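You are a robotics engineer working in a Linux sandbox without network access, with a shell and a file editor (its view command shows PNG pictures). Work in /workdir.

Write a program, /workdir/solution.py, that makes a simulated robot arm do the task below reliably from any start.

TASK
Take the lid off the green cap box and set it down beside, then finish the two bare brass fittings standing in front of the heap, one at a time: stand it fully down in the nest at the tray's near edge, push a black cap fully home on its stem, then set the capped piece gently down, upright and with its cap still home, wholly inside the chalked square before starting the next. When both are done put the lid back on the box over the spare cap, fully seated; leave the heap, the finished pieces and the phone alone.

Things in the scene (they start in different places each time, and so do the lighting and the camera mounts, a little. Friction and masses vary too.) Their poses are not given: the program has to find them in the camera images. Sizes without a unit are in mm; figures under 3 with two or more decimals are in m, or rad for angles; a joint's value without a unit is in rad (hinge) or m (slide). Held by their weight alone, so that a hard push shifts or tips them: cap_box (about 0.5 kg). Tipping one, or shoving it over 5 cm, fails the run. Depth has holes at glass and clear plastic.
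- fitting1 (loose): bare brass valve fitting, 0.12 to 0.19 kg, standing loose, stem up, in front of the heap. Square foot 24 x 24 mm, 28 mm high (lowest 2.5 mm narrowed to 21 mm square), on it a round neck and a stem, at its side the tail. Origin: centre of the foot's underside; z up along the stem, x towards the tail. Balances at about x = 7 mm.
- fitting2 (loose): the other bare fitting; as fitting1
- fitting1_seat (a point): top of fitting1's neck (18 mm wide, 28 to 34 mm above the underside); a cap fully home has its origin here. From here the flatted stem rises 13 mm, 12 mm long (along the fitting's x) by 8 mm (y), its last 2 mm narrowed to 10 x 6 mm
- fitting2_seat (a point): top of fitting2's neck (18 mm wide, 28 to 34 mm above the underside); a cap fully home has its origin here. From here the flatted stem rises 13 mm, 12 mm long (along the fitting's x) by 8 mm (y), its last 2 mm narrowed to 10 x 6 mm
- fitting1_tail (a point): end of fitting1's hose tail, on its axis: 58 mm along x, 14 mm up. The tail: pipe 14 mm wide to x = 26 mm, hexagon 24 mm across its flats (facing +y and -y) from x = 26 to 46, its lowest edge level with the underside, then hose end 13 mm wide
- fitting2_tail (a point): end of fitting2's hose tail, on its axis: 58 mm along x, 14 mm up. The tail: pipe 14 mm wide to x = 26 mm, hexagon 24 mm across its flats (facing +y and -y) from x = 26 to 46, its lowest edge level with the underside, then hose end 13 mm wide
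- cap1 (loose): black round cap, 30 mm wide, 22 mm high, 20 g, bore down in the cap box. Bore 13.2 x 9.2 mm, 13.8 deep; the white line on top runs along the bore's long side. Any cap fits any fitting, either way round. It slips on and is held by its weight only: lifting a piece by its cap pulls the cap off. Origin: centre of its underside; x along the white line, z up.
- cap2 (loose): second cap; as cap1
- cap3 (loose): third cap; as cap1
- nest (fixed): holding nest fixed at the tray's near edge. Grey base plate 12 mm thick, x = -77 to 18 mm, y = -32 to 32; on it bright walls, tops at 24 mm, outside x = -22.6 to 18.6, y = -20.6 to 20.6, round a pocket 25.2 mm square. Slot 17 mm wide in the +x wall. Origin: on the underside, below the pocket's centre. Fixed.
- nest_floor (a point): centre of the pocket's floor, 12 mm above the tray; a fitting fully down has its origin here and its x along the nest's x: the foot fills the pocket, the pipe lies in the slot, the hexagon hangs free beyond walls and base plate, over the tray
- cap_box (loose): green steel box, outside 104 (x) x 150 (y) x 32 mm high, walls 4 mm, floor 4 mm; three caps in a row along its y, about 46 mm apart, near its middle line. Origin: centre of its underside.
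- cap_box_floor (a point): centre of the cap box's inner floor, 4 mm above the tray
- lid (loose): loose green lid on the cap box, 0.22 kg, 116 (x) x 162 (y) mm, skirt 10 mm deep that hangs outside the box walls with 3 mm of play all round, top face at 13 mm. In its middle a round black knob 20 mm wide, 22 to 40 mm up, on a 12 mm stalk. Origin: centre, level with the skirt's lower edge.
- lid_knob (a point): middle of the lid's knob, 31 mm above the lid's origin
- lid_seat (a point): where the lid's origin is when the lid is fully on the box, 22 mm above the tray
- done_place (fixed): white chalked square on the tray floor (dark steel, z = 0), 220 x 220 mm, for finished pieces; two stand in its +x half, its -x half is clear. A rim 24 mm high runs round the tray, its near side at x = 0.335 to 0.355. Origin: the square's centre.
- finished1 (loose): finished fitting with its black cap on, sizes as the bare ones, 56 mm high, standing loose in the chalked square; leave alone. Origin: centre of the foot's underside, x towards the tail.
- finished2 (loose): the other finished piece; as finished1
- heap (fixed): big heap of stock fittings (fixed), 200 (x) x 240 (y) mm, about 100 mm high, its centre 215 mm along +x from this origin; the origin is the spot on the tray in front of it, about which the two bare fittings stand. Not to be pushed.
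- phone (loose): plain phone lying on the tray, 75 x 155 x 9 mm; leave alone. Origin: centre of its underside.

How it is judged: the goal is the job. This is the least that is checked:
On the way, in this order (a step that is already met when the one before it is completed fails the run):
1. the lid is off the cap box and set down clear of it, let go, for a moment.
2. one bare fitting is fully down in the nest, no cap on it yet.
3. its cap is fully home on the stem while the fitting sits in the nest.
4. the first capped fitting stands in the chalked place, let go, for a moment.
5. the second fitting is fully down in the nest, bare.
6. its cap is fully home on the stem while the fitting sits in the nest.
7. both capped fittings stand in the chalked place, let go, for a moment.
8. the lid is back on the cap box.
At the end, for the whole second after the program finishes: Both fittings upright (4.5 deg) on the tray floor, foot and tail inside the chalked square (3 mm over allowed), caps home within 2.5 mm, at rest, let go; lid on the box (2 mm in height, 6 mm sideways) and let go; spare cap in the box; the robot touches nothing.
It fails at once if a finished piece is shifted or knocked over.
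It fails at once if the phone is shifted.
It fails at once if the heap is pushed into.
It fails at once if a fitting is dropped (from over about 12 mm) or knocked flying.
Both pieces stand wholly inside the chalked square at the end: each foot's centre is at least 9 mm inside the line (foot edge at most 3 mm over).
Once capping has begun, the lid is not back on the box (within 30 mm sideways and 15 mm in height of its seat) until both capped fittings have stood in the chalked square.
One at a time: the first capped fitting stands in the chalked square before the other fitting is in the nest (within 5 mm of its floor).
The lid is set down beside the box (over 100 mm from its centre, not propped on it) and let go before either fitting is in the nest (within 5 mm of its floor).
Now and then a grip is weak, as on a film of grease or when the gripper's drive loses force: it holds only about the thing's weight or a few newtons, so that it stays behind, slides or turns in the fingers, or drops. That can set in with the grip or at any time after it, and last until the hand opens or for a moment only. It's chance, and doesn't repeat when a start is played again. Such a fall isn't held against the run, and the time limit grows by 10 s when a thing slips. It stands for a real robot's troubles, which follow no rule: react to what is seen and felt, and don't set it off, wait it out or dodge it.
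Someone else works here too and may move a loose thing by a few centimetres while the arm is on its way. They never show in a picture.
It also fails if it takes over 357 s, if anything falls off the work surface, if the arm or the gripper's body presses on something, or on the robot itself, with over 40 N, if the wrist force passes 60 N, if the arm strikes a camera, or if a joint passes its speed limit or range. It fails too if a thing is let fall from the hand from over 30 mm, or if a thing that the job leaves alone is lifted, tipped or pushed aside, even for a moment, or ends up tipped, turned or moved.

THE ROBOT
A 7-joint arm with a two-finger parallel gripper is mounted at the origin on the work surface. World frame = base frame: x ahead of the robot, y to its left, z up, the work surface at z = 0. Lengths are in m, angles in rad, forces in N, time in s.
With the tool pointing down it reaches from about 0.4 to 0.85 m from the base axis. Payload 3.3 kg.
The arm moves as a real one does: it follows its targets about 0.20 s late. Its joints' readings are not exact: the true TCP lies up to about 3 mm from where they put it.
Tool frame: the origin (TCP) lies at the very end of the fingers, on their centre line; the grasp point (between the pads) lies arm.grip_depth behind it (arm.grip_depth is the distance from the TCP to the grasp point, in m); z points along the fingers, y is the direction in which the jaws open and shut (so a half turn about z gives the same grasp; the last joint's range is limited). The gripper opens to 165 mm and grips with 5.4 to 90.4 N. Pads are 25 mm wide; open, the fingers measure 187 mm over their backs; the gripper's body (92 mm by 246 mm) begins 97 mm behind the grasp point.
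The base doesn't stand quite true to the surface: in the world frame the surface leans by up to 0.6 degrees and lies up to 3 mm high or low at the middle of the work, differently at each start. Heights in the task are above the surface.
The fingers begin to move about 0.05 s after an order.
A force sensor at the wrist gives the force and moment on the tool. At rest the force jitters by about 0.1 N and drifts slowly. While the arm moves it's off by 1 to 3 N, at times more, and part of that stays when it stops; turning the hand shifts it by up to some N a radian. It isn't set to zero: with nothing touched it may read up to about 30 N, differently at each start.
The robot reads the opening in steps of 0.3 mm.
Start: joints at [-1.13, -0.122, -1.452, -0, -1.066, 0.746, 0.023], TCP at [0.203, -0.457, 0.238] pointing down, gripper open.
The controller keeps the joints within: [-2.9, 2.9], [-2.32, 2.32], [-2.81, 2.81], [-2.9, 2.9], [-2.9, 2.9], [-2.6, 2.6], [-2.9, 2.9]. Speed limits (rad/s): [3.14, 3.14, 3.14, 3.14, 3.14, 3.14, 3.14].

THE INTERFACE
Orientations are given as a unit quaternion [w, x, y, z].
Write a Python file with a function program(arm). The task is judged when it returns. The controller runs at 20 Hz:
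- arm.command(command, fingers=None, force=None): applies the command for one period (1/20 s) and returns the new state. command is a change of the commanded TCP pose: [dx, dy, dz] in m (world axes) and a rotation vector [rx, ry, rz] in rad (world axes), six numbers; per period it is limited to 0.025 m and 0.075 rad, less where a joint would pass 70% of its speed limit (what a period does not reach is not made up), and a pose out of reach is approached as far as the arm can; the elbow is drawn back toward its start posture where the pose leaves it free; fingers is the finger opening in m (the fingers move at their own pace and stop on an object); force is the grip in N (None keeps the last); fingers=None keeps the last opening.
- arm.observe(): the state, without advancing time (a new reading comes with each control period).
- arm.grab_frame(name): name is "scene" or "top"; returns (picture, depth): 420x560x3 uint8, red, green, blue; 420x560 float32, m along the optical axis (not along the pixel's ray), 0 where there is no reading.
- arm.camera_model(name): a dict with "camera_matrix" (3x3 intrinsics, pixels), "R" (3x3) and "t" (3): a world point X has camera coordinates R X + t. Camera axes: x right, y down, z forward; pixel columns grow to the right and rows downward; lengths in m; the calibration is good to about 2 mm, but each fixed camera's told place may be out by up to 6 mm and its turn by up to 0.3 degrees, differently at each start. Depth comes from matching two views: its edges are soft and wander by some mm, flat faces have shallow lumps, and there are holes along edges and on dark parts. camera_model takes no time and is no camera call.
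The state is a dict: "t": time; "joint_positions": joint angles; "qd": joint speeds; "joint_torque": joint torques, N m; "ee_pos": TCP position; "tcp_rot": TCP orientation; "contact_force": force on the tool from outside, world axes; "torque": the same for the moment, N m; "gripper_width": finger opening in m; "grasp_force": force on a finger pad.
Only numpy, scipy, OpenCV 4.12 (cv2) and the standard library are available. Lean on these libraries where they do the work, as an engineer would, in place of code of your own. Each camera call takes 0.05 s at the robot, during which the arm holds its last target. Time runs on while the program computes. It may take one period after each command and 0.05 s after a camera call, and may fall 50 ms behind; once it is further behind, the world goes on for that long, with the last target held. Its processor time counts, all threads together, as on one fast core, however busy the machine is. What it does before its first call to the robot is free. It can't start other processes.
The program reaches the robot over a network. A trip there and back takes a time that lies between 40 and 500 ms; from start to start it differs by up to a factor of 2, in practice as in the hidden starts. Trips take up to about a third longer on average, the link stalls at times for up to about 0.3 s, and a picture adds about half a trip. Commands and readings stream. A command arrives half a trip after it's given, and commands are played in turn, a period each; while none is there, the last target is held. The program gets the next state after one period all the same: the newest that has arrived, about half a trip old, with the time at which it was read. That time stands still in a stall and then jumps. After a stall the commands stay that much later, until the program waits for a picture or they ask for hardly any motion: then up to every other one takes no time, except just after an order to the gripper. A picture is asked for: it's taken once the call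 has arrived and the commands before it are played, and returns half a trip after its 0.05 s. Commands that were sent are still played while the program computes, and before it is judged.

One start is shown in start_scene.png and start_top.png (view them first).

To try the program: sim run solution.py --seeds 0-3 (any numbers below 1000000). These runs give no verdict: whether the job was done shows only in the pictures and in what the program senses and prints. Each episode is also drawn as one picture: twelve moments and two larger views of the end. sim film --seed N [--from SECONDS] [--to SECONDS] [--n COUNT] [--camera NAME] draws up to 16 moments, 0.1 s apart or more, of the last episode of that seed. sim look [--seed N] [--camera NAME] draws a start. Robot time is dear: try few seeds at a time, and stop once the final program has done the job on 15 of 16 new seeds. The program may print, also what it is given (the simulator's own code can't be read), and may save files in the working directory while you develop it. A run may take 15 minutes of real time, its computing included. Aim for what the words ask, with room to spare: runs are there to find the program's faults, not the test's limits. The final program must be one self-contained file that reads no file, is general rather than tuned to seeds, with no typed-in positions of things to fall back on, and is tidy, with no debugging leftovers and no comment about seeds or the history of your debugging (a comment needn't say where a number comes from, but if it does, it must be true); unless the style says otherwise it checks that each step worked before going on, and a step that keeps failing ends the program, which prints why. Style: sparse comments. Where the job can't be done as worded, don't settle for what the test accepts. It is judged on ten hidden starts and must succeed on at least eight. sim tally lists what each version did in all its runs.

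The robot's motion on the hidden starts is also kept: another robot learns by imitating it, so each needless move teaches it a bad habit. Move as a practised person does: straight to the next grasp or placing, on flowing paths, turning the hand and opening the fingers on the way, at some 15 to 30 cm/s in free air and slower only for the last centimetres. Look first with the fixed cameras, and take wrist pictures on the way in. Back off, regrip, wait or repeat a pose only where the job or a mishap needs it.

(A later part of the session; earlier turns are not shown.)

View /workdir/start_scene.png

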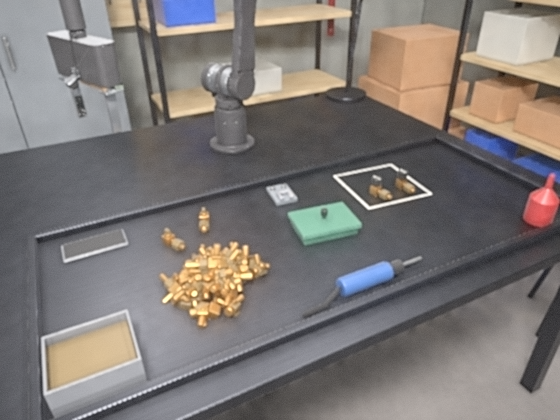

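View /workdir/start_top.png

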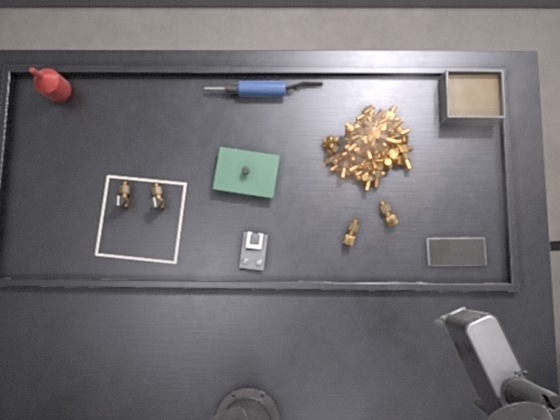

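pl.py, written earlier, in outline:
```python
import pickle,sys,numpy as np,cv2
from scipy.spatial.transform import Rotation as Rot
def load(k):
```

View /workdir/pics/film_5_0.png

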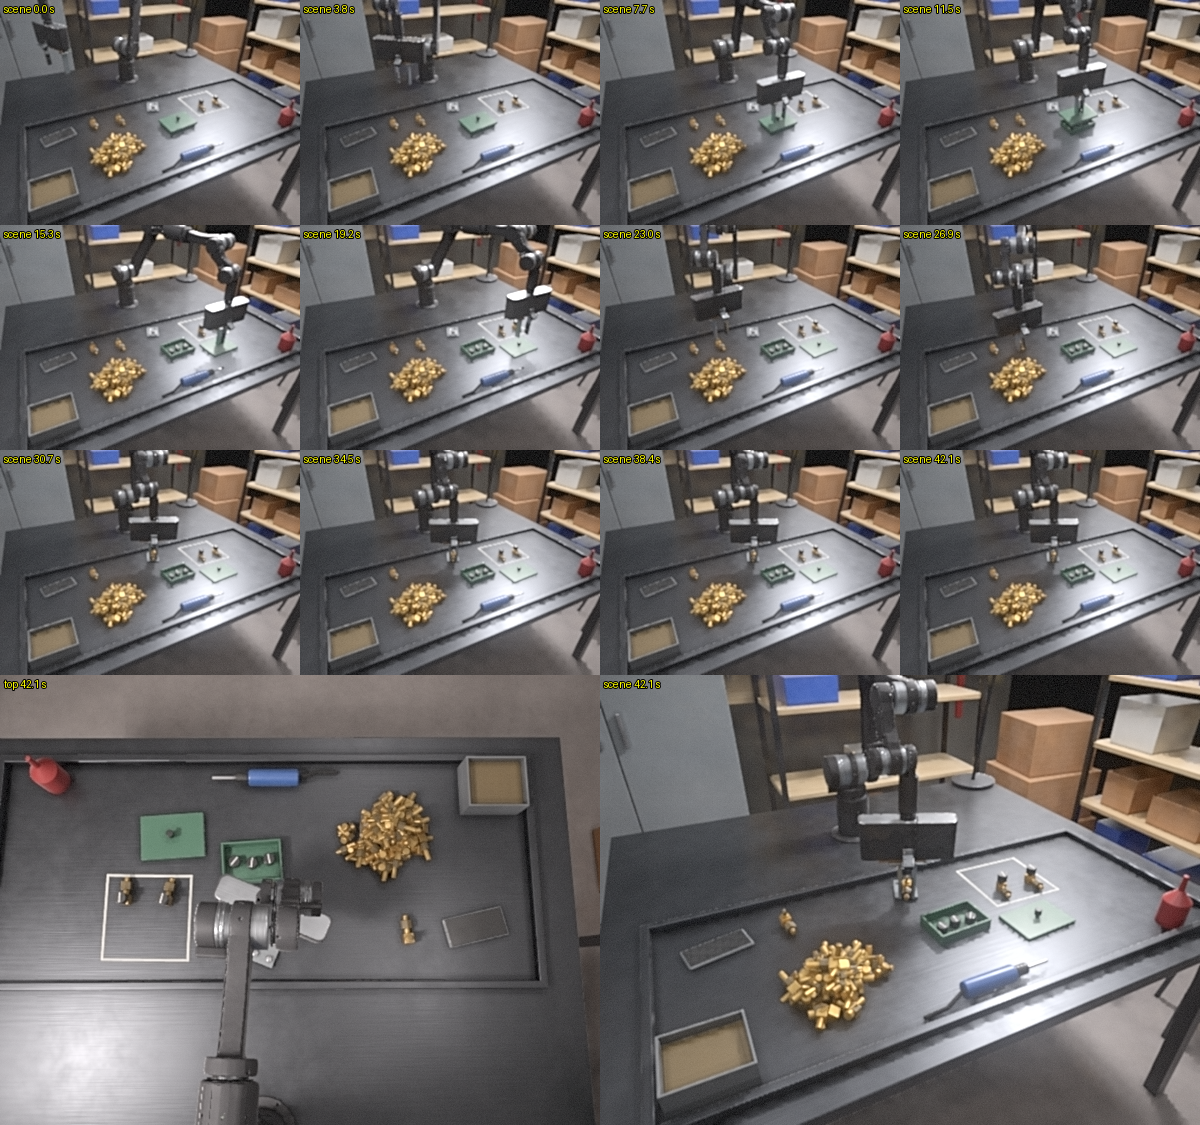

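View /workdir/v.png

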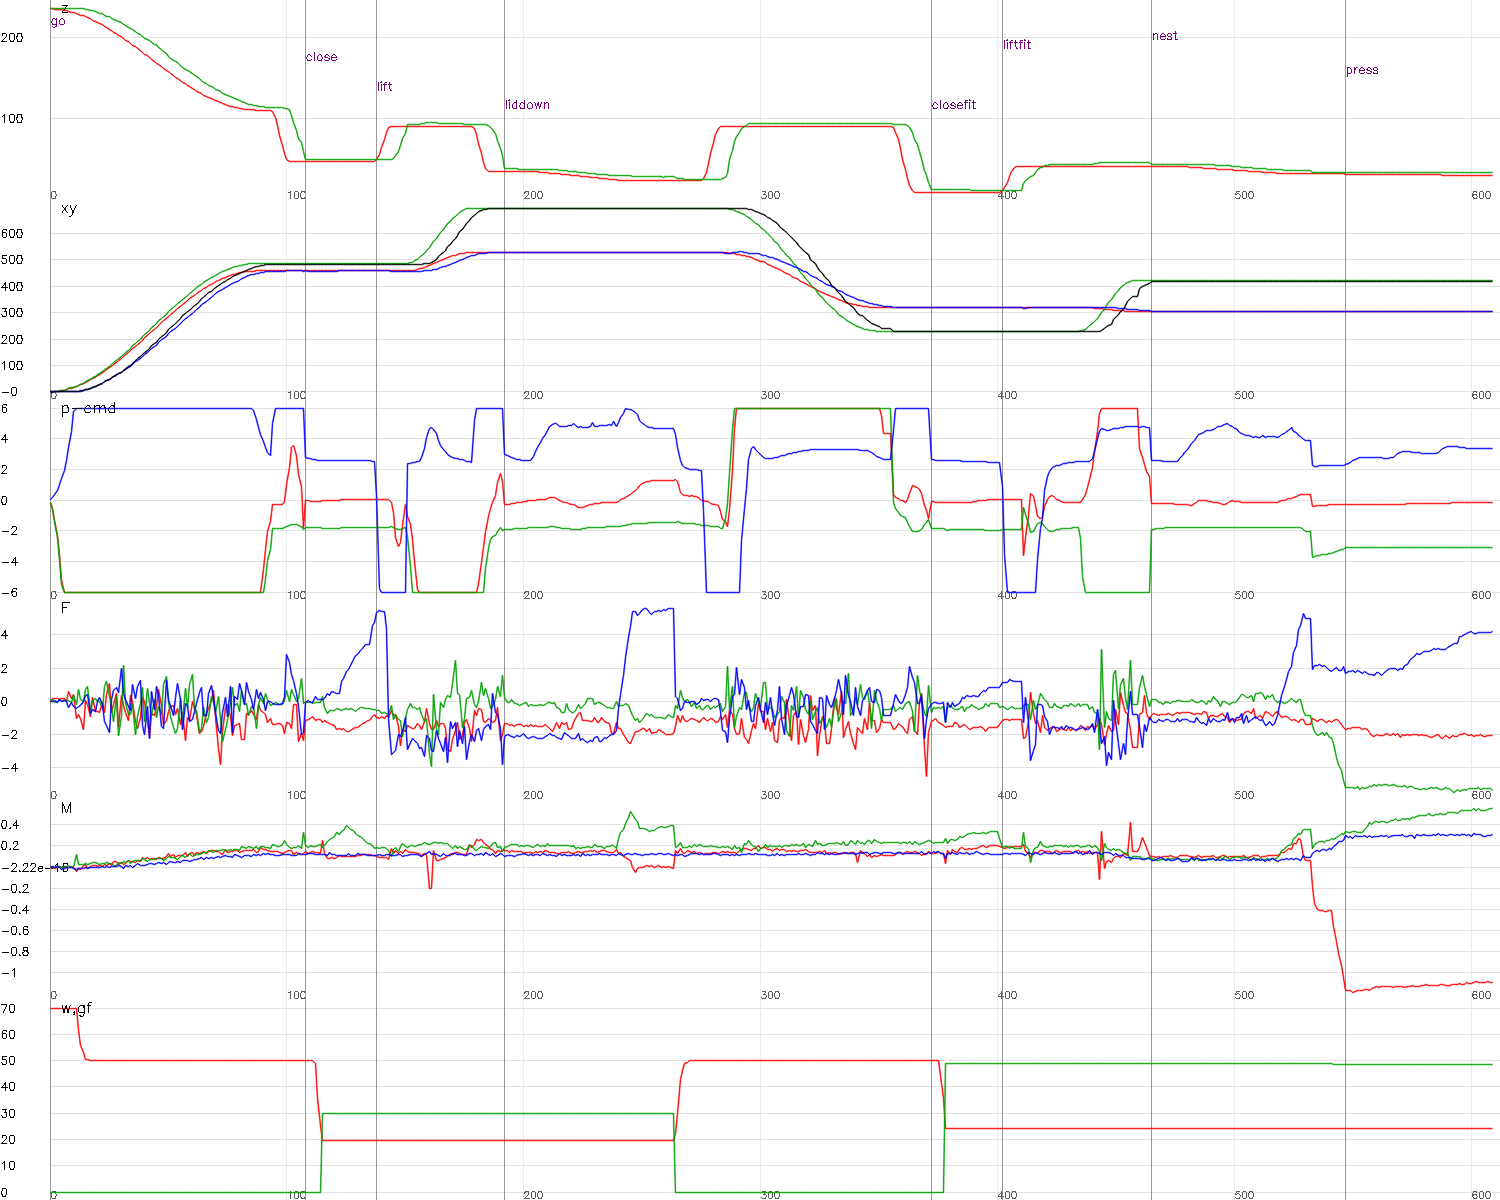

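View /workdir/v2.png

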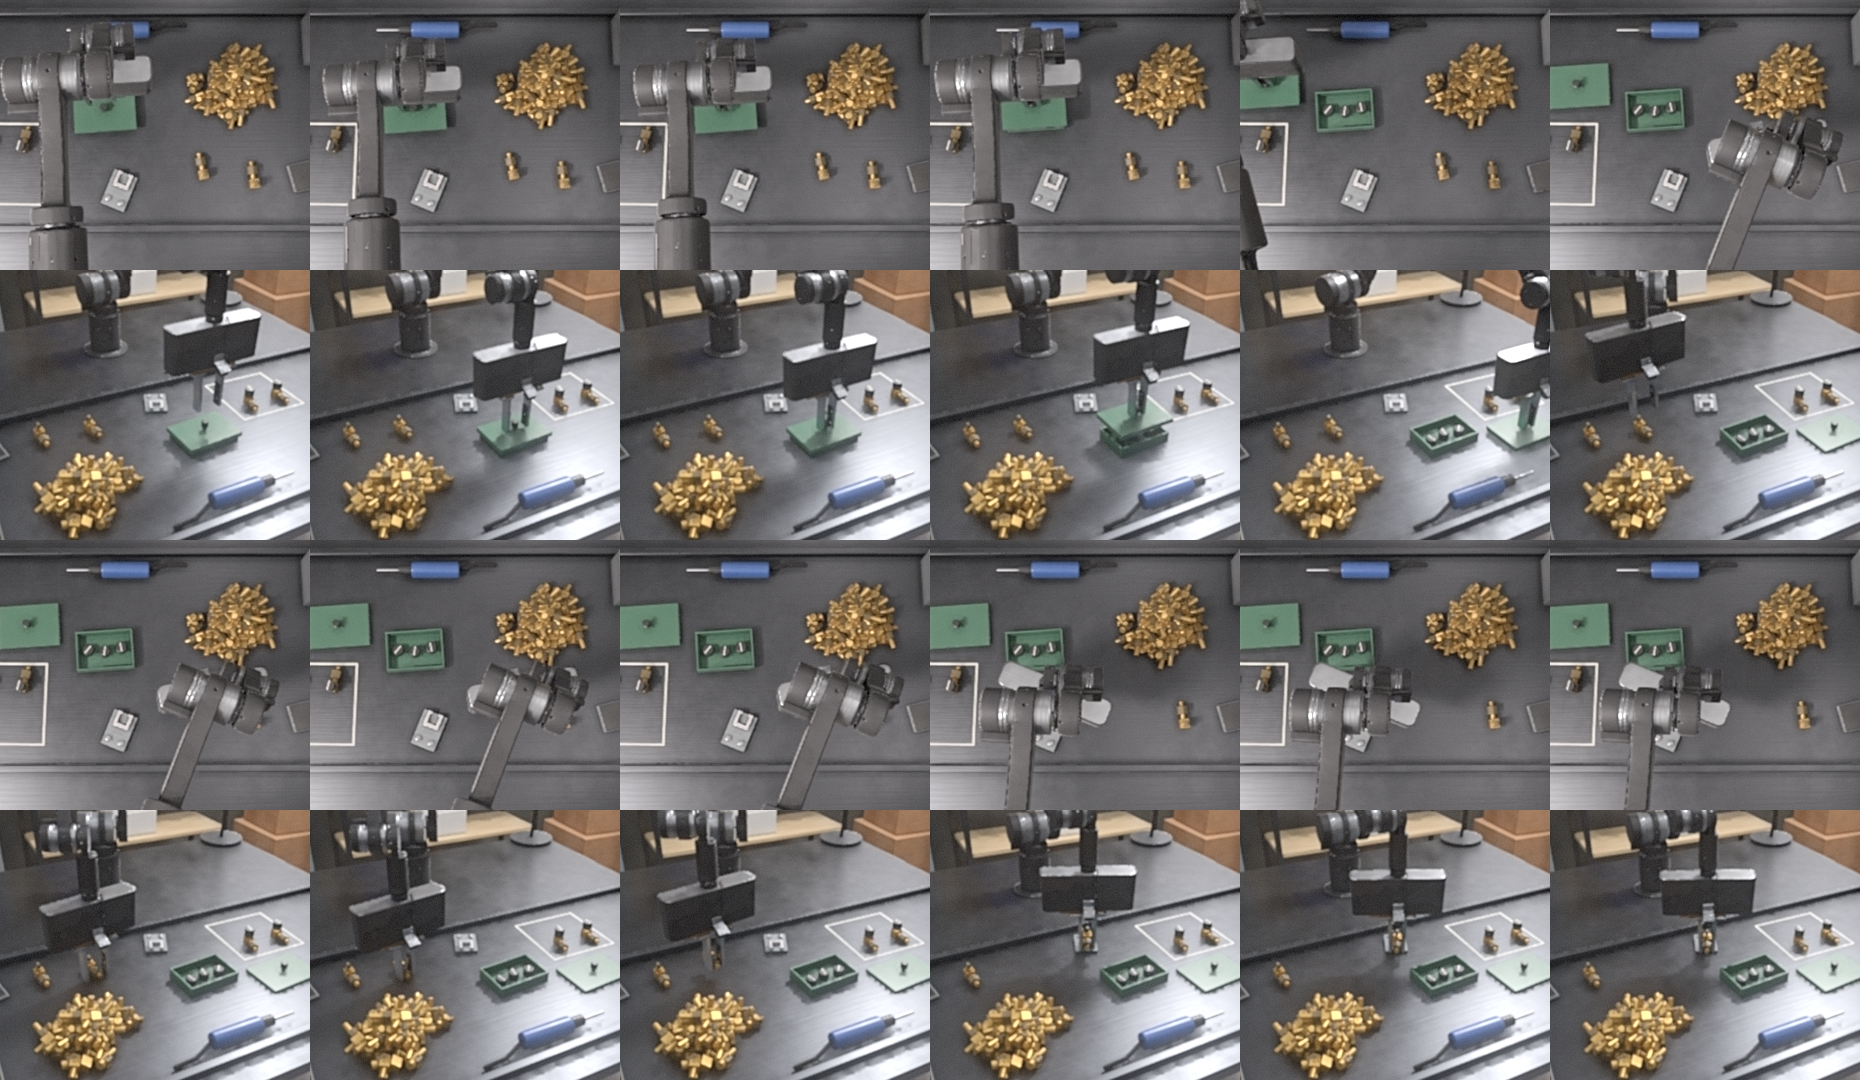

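```bash
cd /workdir; python3 -c "
from pl import *
np.set_printoptions(precision=2,suppress=True,linewidth=200)
o=load(0)
print(o['s0']['ee_pos'])
def pr(a,b,st,z):
  F0=o['F'][z-8:z].mean(0);M0=o['M'][z-8:z].mean(0)
  for i in range(a,b,st):
    R=Rot.from_quat(o['quat'][i],scalar_first=True); r=(R*Rot.from_euler('x',np.pi).inv()).as_euler('zyx',degrees=True)
    print(i,'%.2f'%o['t'][i],o['cmd'][i]*1e3,(o['p'][i]-o['cmd'][i])*1e3,r,o['F'][i]-F0,(o['M'][i]-M0)*1e3)
pr(460,610,3,515); print(); pr(104,150,2,112);print(); pr(230,290,2,232)
print(o['q'][[100,200,370,470]])
P=[p[3][0] for p in o['pics']]
cv2.imwrite('v2.png',cv2.resize(np.vstack([np.hstack([P[i][150:230,250:330] for i in (1,21,23,25)]),np.hstack([P[10][130:210,195:275],P[11][180:260,290:370],P[15][170:250,180:260],P[19][160:240,180:260]])]),None,fx=5,fy=5,interpolation=cv2.INTER_CUBIC)[...,::-1])
"
```

View /workdir/v2.png

```text
[ 0.2  -0.46  0.24]
460 30.32 [507.56 -34.3   40.  ] [  3.38 -29.49   4.75] [162.56  -0.32   0.01] [ 0.01  0.5  -0.38] [75.28 24.46 15.23]
463 30.47 [507.56 -34.3   40.  ] [  1.84 -13.46   4.76] [159.83  -0.32   0.01] [ 0.04  0.08 -0.68] [79.65 -1.13 11.1 ]
466 31.24 [507.56 -34.3   40.  ] [-0.22 -1.91  2.55] [157.54  -0.31  -0.13] [ 0.06 -0.25 -0.12] [-9.71  3.63 -5.67]
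469 31.40 [507.56 -34.3   40.  ] [-0.21 -1.84  2.54] [157.51  -0.31  -0.13] [ 0.   -0.42 -0.02] [-10.89  -8.91  18.75]
472 31.55 [507.56 -34.3   40.  ] [-0.23 -1.8   2.53] [157.5   -0.31  -0.13] [ 0.06 -0.43  0.06] [-0.8   8.84  4.43]
475 31.70 [507.56 -34.3   40.  ] [-0.27 -1.78  2.52] [157.49  -0.31  -0.13] [ 0.07 -0.35 -0.06] [-11.4   -8.01   2.08]
478 31.82 [507.56 -34.3   39.6 ] [-0.31 -1.78  2.9 ] [157.49  -0.31  -0.13] [ 0.14 -0.37  0.09] [  2.15  -9.11 -14.83]
481 32.00 [507.56 -34.3   39.  ] [-0.36 -1.77  3.48] [157.49  -0.31  -0.13] [ 0.11 -0.37 -0.06] [ -6.38 -15.3   -5.04]
484 32.15 [507.56 -34.3   38.4 ] [-0.14 -1.78  4.09] [157.49  -0.33  -0.13] [ 0.06 -0.41  0.19] [-7.01 15.01 15.95]
487 32.28 [507.56 -34.3   37.8 ] [-0.03 -1.79  4.43] [157.48  -0.35  -0.13] [ 0.18 -0.37 -0.13] [-5.37 -6.87 -2.39]
490 32.43 [507.56 -34.3   37.2 ] [-0.12 -1.78  4.55] [157.48  -0.35  -0.13] [-0.09 -0.4  -0.09] [-3.45  4.8   4.83]
493 32.57 [507.56 -34.3   36.6 ] [-0.19 -1.78  4.78] [157.48  -0.35  -0.13] [-0.13 -0.31 -0.05] [-11.55   1.62   1.17]
496 32.73 [507.56 -34.3   36.  ] [-0.28 -1.77  4.95] [157.48  -0.34  -0.13] [-0.12 -0.38  0.  ] [ 2.32 20.59 -0.63]
499 32.90 [507.56 -34.3   35.4 ] [-0.06 -1.78  4.78] [157.48  -0.37  -0.13] [-0.26 -0.41  0.1 ] [-6.67 15.96 -2.27]
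502 33.05 [507.56 -34.3   34.8 ] [-0.13 -1.78  4.41] [157.48  -0.34  -0.13] [-0.3  -0.13  0.17] [-6.01 14.34 -7.1 ]
505 33.19 [507.56 -34.3   34.2 ] [-0.16 -1.78  4.22] [157.48  -0.33  -0.13] [ 0.19 -0.09  0.31] [-14.9   14.64   7.  ]
508 33.35 [507.56 -34.3   33.6 ] [-0.17 -1.78  4.09] [157.48  -0.32  -0.13] [ 0.39 -0.34  0.11] [ 4.61 10.3  12.4 ]
511 33.49 [507.56 -34.3   33.  ] [-0.16 -1.78  4.1 ] [157.48  -0.32  -0.13] [-0.08  0.21  0.03] [-14.23   0.97  -5.41]
514 33.63 [507.56 -34.3   32.4 ] [-0.16 -1.78  4.13] [157.48  -0.32  -0.13] [ 0.12 -0.01 -0.26] [7.75 7.59 5.96]
517 33.78 [507.56 -34.3   31.8 ] [-0.15 -1.78  4.14] [157.48  -0.32  -0.13] [ 0.05 -0.23 -0.2 ] [ 4.21 -2.97 -0.67]
520 33.95 [507.56 -34.3   31.2 ] [-0.05 -1.78  4.25] [157.48  -0.33  -0.13] [-0.19 -0.34  1.5 ] [33.81 78.76  2.54]
523 34.08 [507.56 -34.3   30.6 ] [ 0.07 -1.79  4.56] [157.48  -0.35  -0.13] [-0.19 -0.34  2.96] [ 66.98 130.28   2.49]
526 34.23 [507.56 -34.3   30.4 ] [ 0.22 -1.79  4.4 ] [157.48  -0.37  -0.13] [-0.38 -0.44  4.52] [118.9  211.46  10.09]
529 34.38 [507.56 -34.3   30.4 ] [ 0.35 -1.94  3.95] [157.48  -0.39  -0.14] [-0.28 -0.98  6.47] [ -3.05 283.06  39.87]
532 34.39 [507.56 -34.3   30.4 ] [ 0.34 -2.03  3.87] [157.47  -0.39  -0.14] [-0.62 -1.2   6.16] [-40.42 273.93  19.59]
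535 34.70 [507.56 -34.3   30.4 ] [-0.39 -3.61  2.21] [157.37  -0.3   -0.2 ] [-0.39 -2.41  3.32] [-510.06  156.62   89.97]
538 34.82 [507.56 -34.3   30.4 ] [-0.35 -3.56  2.24] [157.43  -0.3   -0.25] [-0.44 -2.39  3.32] [-521.44  151.36  100.01]
541 35.00 [507.56 -34.3   30.4 ] [-0.3  -3.5   2.26] [157.5  -0.3  -0.3] [-0.46 -2.56  2.99] [-511.55  189.66   96.58]
544 35.14 [507.56 -34.3   30.4 ] [-0.27 -3.31  2.26] [157.51  -0.31  -0.29] [-0.39 -4.17  3.  ] [-918.45  214.65  171.36]
547 35.93 [507.56 -34.3   30.38] [-0.31 -3.12  2.29] [157.52  -0.3   -0.27] [-0.89 -5.53  2.84] [-1273.02   263.24   227.33]
550 36.08 [507.56 -34.3   30.09] [-0.31 -3.12  2.57] [157.52  -0.29  -0.27] [-0.81 -5.58  3.02] [-1285.22   263.21   205.22]
553 36.24 [507.56 -34.3   29.9 ] [-0.31 -3.12  2.76] [157.52  -0.3   -0.27] [-0.82 -5.64  2.98] [-1273.87   252.7    223.16]
556 36.39 [507.56 -34.3   29.9 ] [-0.3  -3.12  2.76] [157.52  -0.3   -0.27] [-0.94 -5.56  2.86] [-1265.18   310.1    212.44]
559 36.54 [507.56 -34.3   29.9 ] [-0.29 -3.11  2.76] [157.52  -0.3   -0.26] [-1.31 -5.37  2.71] [-1246.49   355.81   221.21]
562 36.67 [507.56 -34.3   29.9 ] [-0.29 -3.11  2.76] [157.52  -0.3   -0.26] [-1.27 -5.4   2.72] [-1235.34   358.48   233.11]
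565 36.80 [507.56 -34.3   29.9 ] [-0.28 -3.11  2.72] [157.52  -0.3   -0.26] [-1.22 -5.41  3.07] [-1235.37   342.12   208.9 ]
568 36.97 [507.56 -34.3   29.71] [-0.27 -3.11  2.9 ] [157.52  -0.3   -0.26] [-1.26 -5.42  3.13] [-1237.9    379.5    229.29]
571 37.13 [507.56 -34.3   29.42] [-0.27 -3.11  3.17] [157.52  -0.3   -0.26] [-1.23 -5.47  3.11] [-1230.03   380.26   236.19]
574 37.29 [507.56 -34.3   29.4 ] [-0.25 -3.12  3.15] [157.52  -0.3   -0.27] [-1.27 -5.51  3.6 ] [-1228.91   377.14   231.66]
577 37.43 [507.56 -34.3   29.4 ] [-0.23 -3.12  3.09] [157.52  -0.31  -0.27] [-1.2  -5.6   4.03] [-1234.69   401.28   242.81]
580 37.58 [507.56 -34.3   29.4 ] [-0.22 -3.12  3.05] [157.52  -0.31  -0.27] [-1.29 -5.6   4.18] [-1225.7    411.09   235.28]
583 37.73 [507.56 -34.3   29.4 ] [-0.21 -3.12  3.04] [157.52  -0.31  -0.27] [-1.38 -5.57  4.25] [-1227.92   411.29   225.43]
586 37.89 [507.56 -34.3   29.31] [-0.21 -3.12  3.12] [157.52  -0.31  -0.27] [-1.23 -5.58  4.37] [-1226.66   421.68   244.69]
589 38.01 [507.56 -34.3   28.99] [-0.21 -3.12  3.43] [157.52  -0.31  -0.27] [-1.29 -5.57  4.27] [-1222.9    424.46   234.26]
592 38.19 [507.56 -34.3   28.9 ] [-0.19 -3.12  3.49] [157.52  -0.31  -0.27] [-1.29 -5.76  4.59] [-1214.52   435.22   237.07]
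595 38.34 [507.56 -34.3   28.9 ] [-0.18 -3.12  3.43] [157.52  -0.32  -0.27] [-1.21 -5.79  5.08] [-1207.13   452.38   230.41]
598 38.48 [507.56 -34.3   28.9 ] [-0.16 -3.12  3.39] [157.52  -0.32  -0.27] [-1.19 -5.72  5.25] [-1199.37   457.15   231.45]
601 38.63 [507.56 -34.3   28.9 ] [-0.16 -3.12  3.37] [157.52  -0.32  -0.27] [-1.34 -5.58  5.26] [-1195.41   472.3    249.45]
604 38.78 [507.56 -34.3   28.9 ] [-0.15 -3.12  3.37] [157.52  -0.32  -0.27] [-1.21 -5.69  5.33] [-1200.     460.21   241.66]
607 38.92 [507.56 -34.3   28.9 ] [-0.15 -3.12  3.36] [157.52  -0.32  -0.27] [-1.27 -5.61  5.34] [-1183.59   464.46   230.07]

104 7.37 [660.22  29.93  46.  ] [ 2.91 -1.62 38.4 ] [-176.32   -0.72    0.05] [ 1.2  -0.16  0.97] [  6.27 -23.97  -8.85]
106 7.44 [660.22  29.93  46.  ] [ 0.86 -1.74 23.58] [-176.32   -0.41    0.03] [-0.55  1.23 -1.55] [-13.9  -32.22  -6.31]
108 8.17 [660.22  29.93  46.  ] [-0.03 -1.8   2.8 ] [-176.32   -0.36    0.02] [ 0.26 -0.19  0.43] [ 8.68 -9.28 -2.83]
110 8.27 [660.22  29.93  46.  ] [-0.07 -1.8   2.69] [-176.32   -0.36    0.02] [ 0.36 -0.15  0.43] [-0.8  -3.64  3.07]
112 8.34 [660.22  29.93  46.  ] [-0.09 -1.8   2.64] [-176.32   -0.35    0.02] [ 0.21 -0.26  0.75] [  0.42 -17.21   2.17]
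114 8.46 [660.22  29.93  46.  ] [-0.07 -1.8   2.59] [-176.32   -0.35    0.02] [ 0.3  -0.21  0.59] [-3.65 -1.48 -1.32]
116 8.55 [660.22  29.93  46.  ] [-0.06 -1.86  2.58] [-176.39   -0.35    0.02] [ 0.22 -0.53  0.68] [-7.95 -9.09 -5.4 ]
118 8.66 [660.22  29.93  46.  ] [-0.05 -1.85  2.57] [-176.38   -0.35    0.02] [ 0.05 -0.72  0.83] [-49.8   46.9   13.04]
120 8.77 [660.22  29.93  46.  ] [-0.05 -1.85  2.58] [-176.38   -0.35    0.02] [-0.09 -0.7   1.04] [-55.56  80.28   1.71]
122 8.86 [660.22  29.93  46.  ] [-0.01 -1.84  2.58] [-176.38   -0.36    0.02] [-0.24 -0.64  0.93] [-25.8   97.97 -10.6 ]
124 8.94 [660.22  29.93  46.  ] [ 0.04 -1.81  2.57] [-176.37   -0.37    0.02] [-0.25 -0.68  1.87] [-34.58 132.57  -9.89]
126 9.06 [660.22  29.93  46.  ] [ 0.04 -1.81  2.56] [-176.37   -0.37    0.02] [-0.45 -0.64  2.39] [-36.48 166.36   6.84]
128 9.17 [660.22  29.93  46.  ] [ 0.04 -1.81  2.56] [-176.37   -0.38    0.02] [-0.24 -0.67  3.  ] [-34.72 130.65  -7.35]
130 9.24 [660.22  29.93  46.  ] [ 0.04 -1.81  2.55] [-176.37   -0.38    0.02] [-0.18 -0.64  3.29] [-20.38  86.09   3.3 ]
132 9.36 [660.22  29.93  46.  ] [ 0.04 -1.81  2.55] [-176.37   -0.38    0.02] [ 0.07 -0.51  3.68] [-19.02  55.29  -1.73]
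134 9.45 [660.22  29.93  46.  ] [ 0.04 -1.81  2.55] [-176.35   -0.39    0.02] [ 0.26 -0.6   3.9 ] [-14.59   8.52  -6.73]
136 9.57 [660.22  29.93  46.  ] [ 0.03 -1.8   2.53] [-176.34   -0.39    0.02] [ 0.46 -0.63  5.05] [-24.37 -10.82 -14.42]
138 10.27 [660.22  29.93  48.18] [ 0.03 -1.81  0.31] [-176.33   -0.4     0.02] [ 0.41 -0.7   5.83] [-34.03 -27.64  -7.68]
140 10.36 [660.22  29.93  63.1 ] [  0.03  -1.8  -14.61] [-176.33   -0.4     0.02] [ 0.45 -0.9   5.93] [-45.92 -27.11 -10.07]
142 10.47 [660.22  29.93  81.72] [  0.03  -1.81 -33.21] [-176.33   -0.4     0.02] [ 0.51 -0.91  4.89] [-39.72 -36.46  -3.62]
144 10.57 [660.22  29.93  90.  ] [ -0.18  -1.74 -41.08] [-176.32   -0.37    0.02] [ 0.82 -0.4  -2.73] [  44.56 -110.4    -9.29]
146 10.68 [660.22  29.93  90.  ] [ -2.41  -1.87 -36.23] [-176.32    0.06   -0.  ] [ 0.59 -0.94 -2.47] [ 17.63 -26.93  -7.68]
148 10.77 [660.22  29.93  90.  ] [ -2.8   -1.9  -24.49] [-176.28    0.17   -0.01] [-1.26 -1.29 -1.64] [ 16.13 -20.14  -1.71]

230 16.06 [730.  240.   25.9] [-0.23 -1.78  4.78] [-176.32   -0.33    0.03] [ 0.11 -0.13  0.12] [13.67 20.55 -0.27]
232 16.15 [730.  240.   25.3] [-0.2  -1.77  4.84] [-176.32   -0.34    0.03] [-0.1   0.03 -0.12] [-3.4   7.67 14.46]
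234 16.24 [730.  240.   24.7] [-0.18 -1.76  4.89] [-176.32   -0.34    0.03] [-0.1  -0.18  0.16] [  9.1  -15.49   0.14]
236 16.34 [730.  240.   24.1] [-0.17 -1.76  4.89] [-176.32   -0.34    0.03] [-0.23 -0.29  0.28] [-8.51  9.19 -6.34]
238 16.40 [730.  240.   23.5] [-0.16 -1.76  5.14] [-176.32   -0.34    0.03] [-0.82 -0.37  0.33] [-11.27  13.67   8.07]
240 16.56 [730.  240.   22.9] [-0.08 -1.73  5.08] [-176.32   -0.35    0.03] [-0.55 -0.26  1.91] [-17.88  80.72  12.23]
242 16.66 [730.  240.   22.3] [ 0.11 -1.67  5.66] [-176.32   -0.38    0.04] [-0.87 -0.18  3.91] [-46.45 161.84  -6.22]
244 16.76 [730. 240.  22.] [ 0.27 -1.62  5.93] [-176.32   -0.41    0.05] [-1.39 -0.16  6.19] [-70.78 278.08   9.79]
246 16.86 [730. 240.  22.] [ 0.49 -1.56  5.84] [-176.32   -0.45    0.06] [-1.17 -0.78  7.73] [-149.92  311.89    4.17]
248 16.93 [730. 240.  22.] [ 0.72 -1.54  5.56] [-176.3    -0.48    0.07] [-0.71 -0.95  7.5 ] [-156.57  242.94    1.4 ]
250 17.06 [730. 240.  22.] [ 1.08 -1.51  4.98] [-176.29   -0.52    0.09] [-0.56 -1.01  7.9 ] [-149.23  173.7    -3.08]
252 17.16 [730. 240.  22.] [ 1.2  -1.5   4.78] [-176.29   -0.54    0.09] [-0.74 -0.68  7.94] [-133.61  170.51    3.54]
254 17.25 [730. 240.  22.] [ 1.25 -1.5   4.7 ] [-176.29   -0.54    0.09] [-0.83 -0.74  7.56] [-130.81  156.85   10.57]
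256 17.36 [730. 240.  22.] [ 1.26 -1.5   4.67] [-176.29   -0.55    0.1 ] [-0.77 -0.9   7.78] [-139.24  174.8    -0.67]
258 17.43 [730. 240.  22.] [ 1.26 -1.5   4.67] [-176.29   -0.55    0.09] [-0.72 -0.9   7.76] [-150.51  192.08    9.99]
260 17.56 [730. 240.  22.] [ 1.26 -1.49  4.67] [-176.29   -0.55    0.1 ] [-0.88 -0.96  7.84] [-149.23  180.79    3.52]
262 17.66 [730. 240.  22.] [ 1.26 -1.5   4.67] [-176.29   -0.55    0.09] [-0.89 -0.85  7.92] [-154.11  206.37    1.93]
264 17.76 [730. 240.  22.] [ 1.37 -1.44  4.29] [-176.29   -0.56    0.1 ] [-0.39 -0.16  2.61] [ 7.44 -3.86  8.25]
266 17.86 [730. 240.  22.] [ 0.48 -1.44  2.55] [-176.29   -0.43    0.07] [-0.15  0.71  1.79] [29.93 46.48  4.61]
268 17.94 [730. 240.  22.] [ 0.29 -1.53  2.1 ] [-176.3    -0.4     0.05] [-0.07  0.05  2.3 ] [-16.77  -6.9  -11.58]
270 18.06 [730. 240.  22.] [ 0.26 -1.52  1.99] [-176.31   -0.39    0.05] [0.02 0.03 2.24] [ 4.68 10.13  4.02]
272 18.16 [730. 240.  22.] [ 0.25 -1.53  1.97] [-176.31   -0.39    0.05] [ 0.01 -0.    2.3 ] [ 3.67 19.95  9.06]
274 18.26 [730. 240.  22.] [ 0.07 -1.6   1.93] [-176.32   -0.37    0.04] [-0.18 -0.19  2.24] [-8.59 21.91  5.8 ]
276 18.33 [730.   240.    24.59] [-0.06 -1.65 -0.68] [-176.32   -0.35    0.04] [ 0.11 -0.4   2.38] [-29.53   4.43   2.82]
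278 18.38 [730.   240.    42.99] [ -0.12  -1.67 -19.09] [-176.32   -0.34    0.03] [-0.03 -0.19  2.48] [-17.08   2.65   1.93]
280 18.55 [730.   240.    69.01] [ -0.29  -1.72 -45.16] [-176.32   -0.32    0.03] [-0.02 -0.27  2.5 ] [-7.76  8.45  9.58]
282 18.64 [730.   240.    87.41] [ -0.36  -1.75 -63.57] [-176.32   -0.31    0.02] [-0.14 -0.21  2.46] [-20.91  -6.23   2.63]
284 18.75 [729.88 239.74  90.  ] [ -1.27  -1.83 -65.27] [-176.32   -0.15   -0.03] [-0.02 -0.57  0.54] [-2.46  3.71  6.28]
286 18.82 [728.95 237.63  90.  ] [ -1.74  -0.22 -59.17] [-176.32    0.1    -0.12] [-0.49  2.2  -0.16] [-0.81  2.08 -0.3 ]
288 18.96 [727.08 233.45  90.  ] [  1.95   4.58 -30.01] [-176.33   -0.12   -0.04] [0.28 0.96 2.64] [ -9.87 -22.98   2.06]
[[ 0.06  0.29 -1.29  0.   -0.86  0.7  -0.  ]
 [ 0.33  0.59 -1.05 -0.   -0.73  0.76  0.27]
 [-0.39  0.11 -1.63  0.   -0.88  0.51 -0.58]
 [-0.05 -0.05 -1.76 -0.   -0.94  0.48  0.35]]
```

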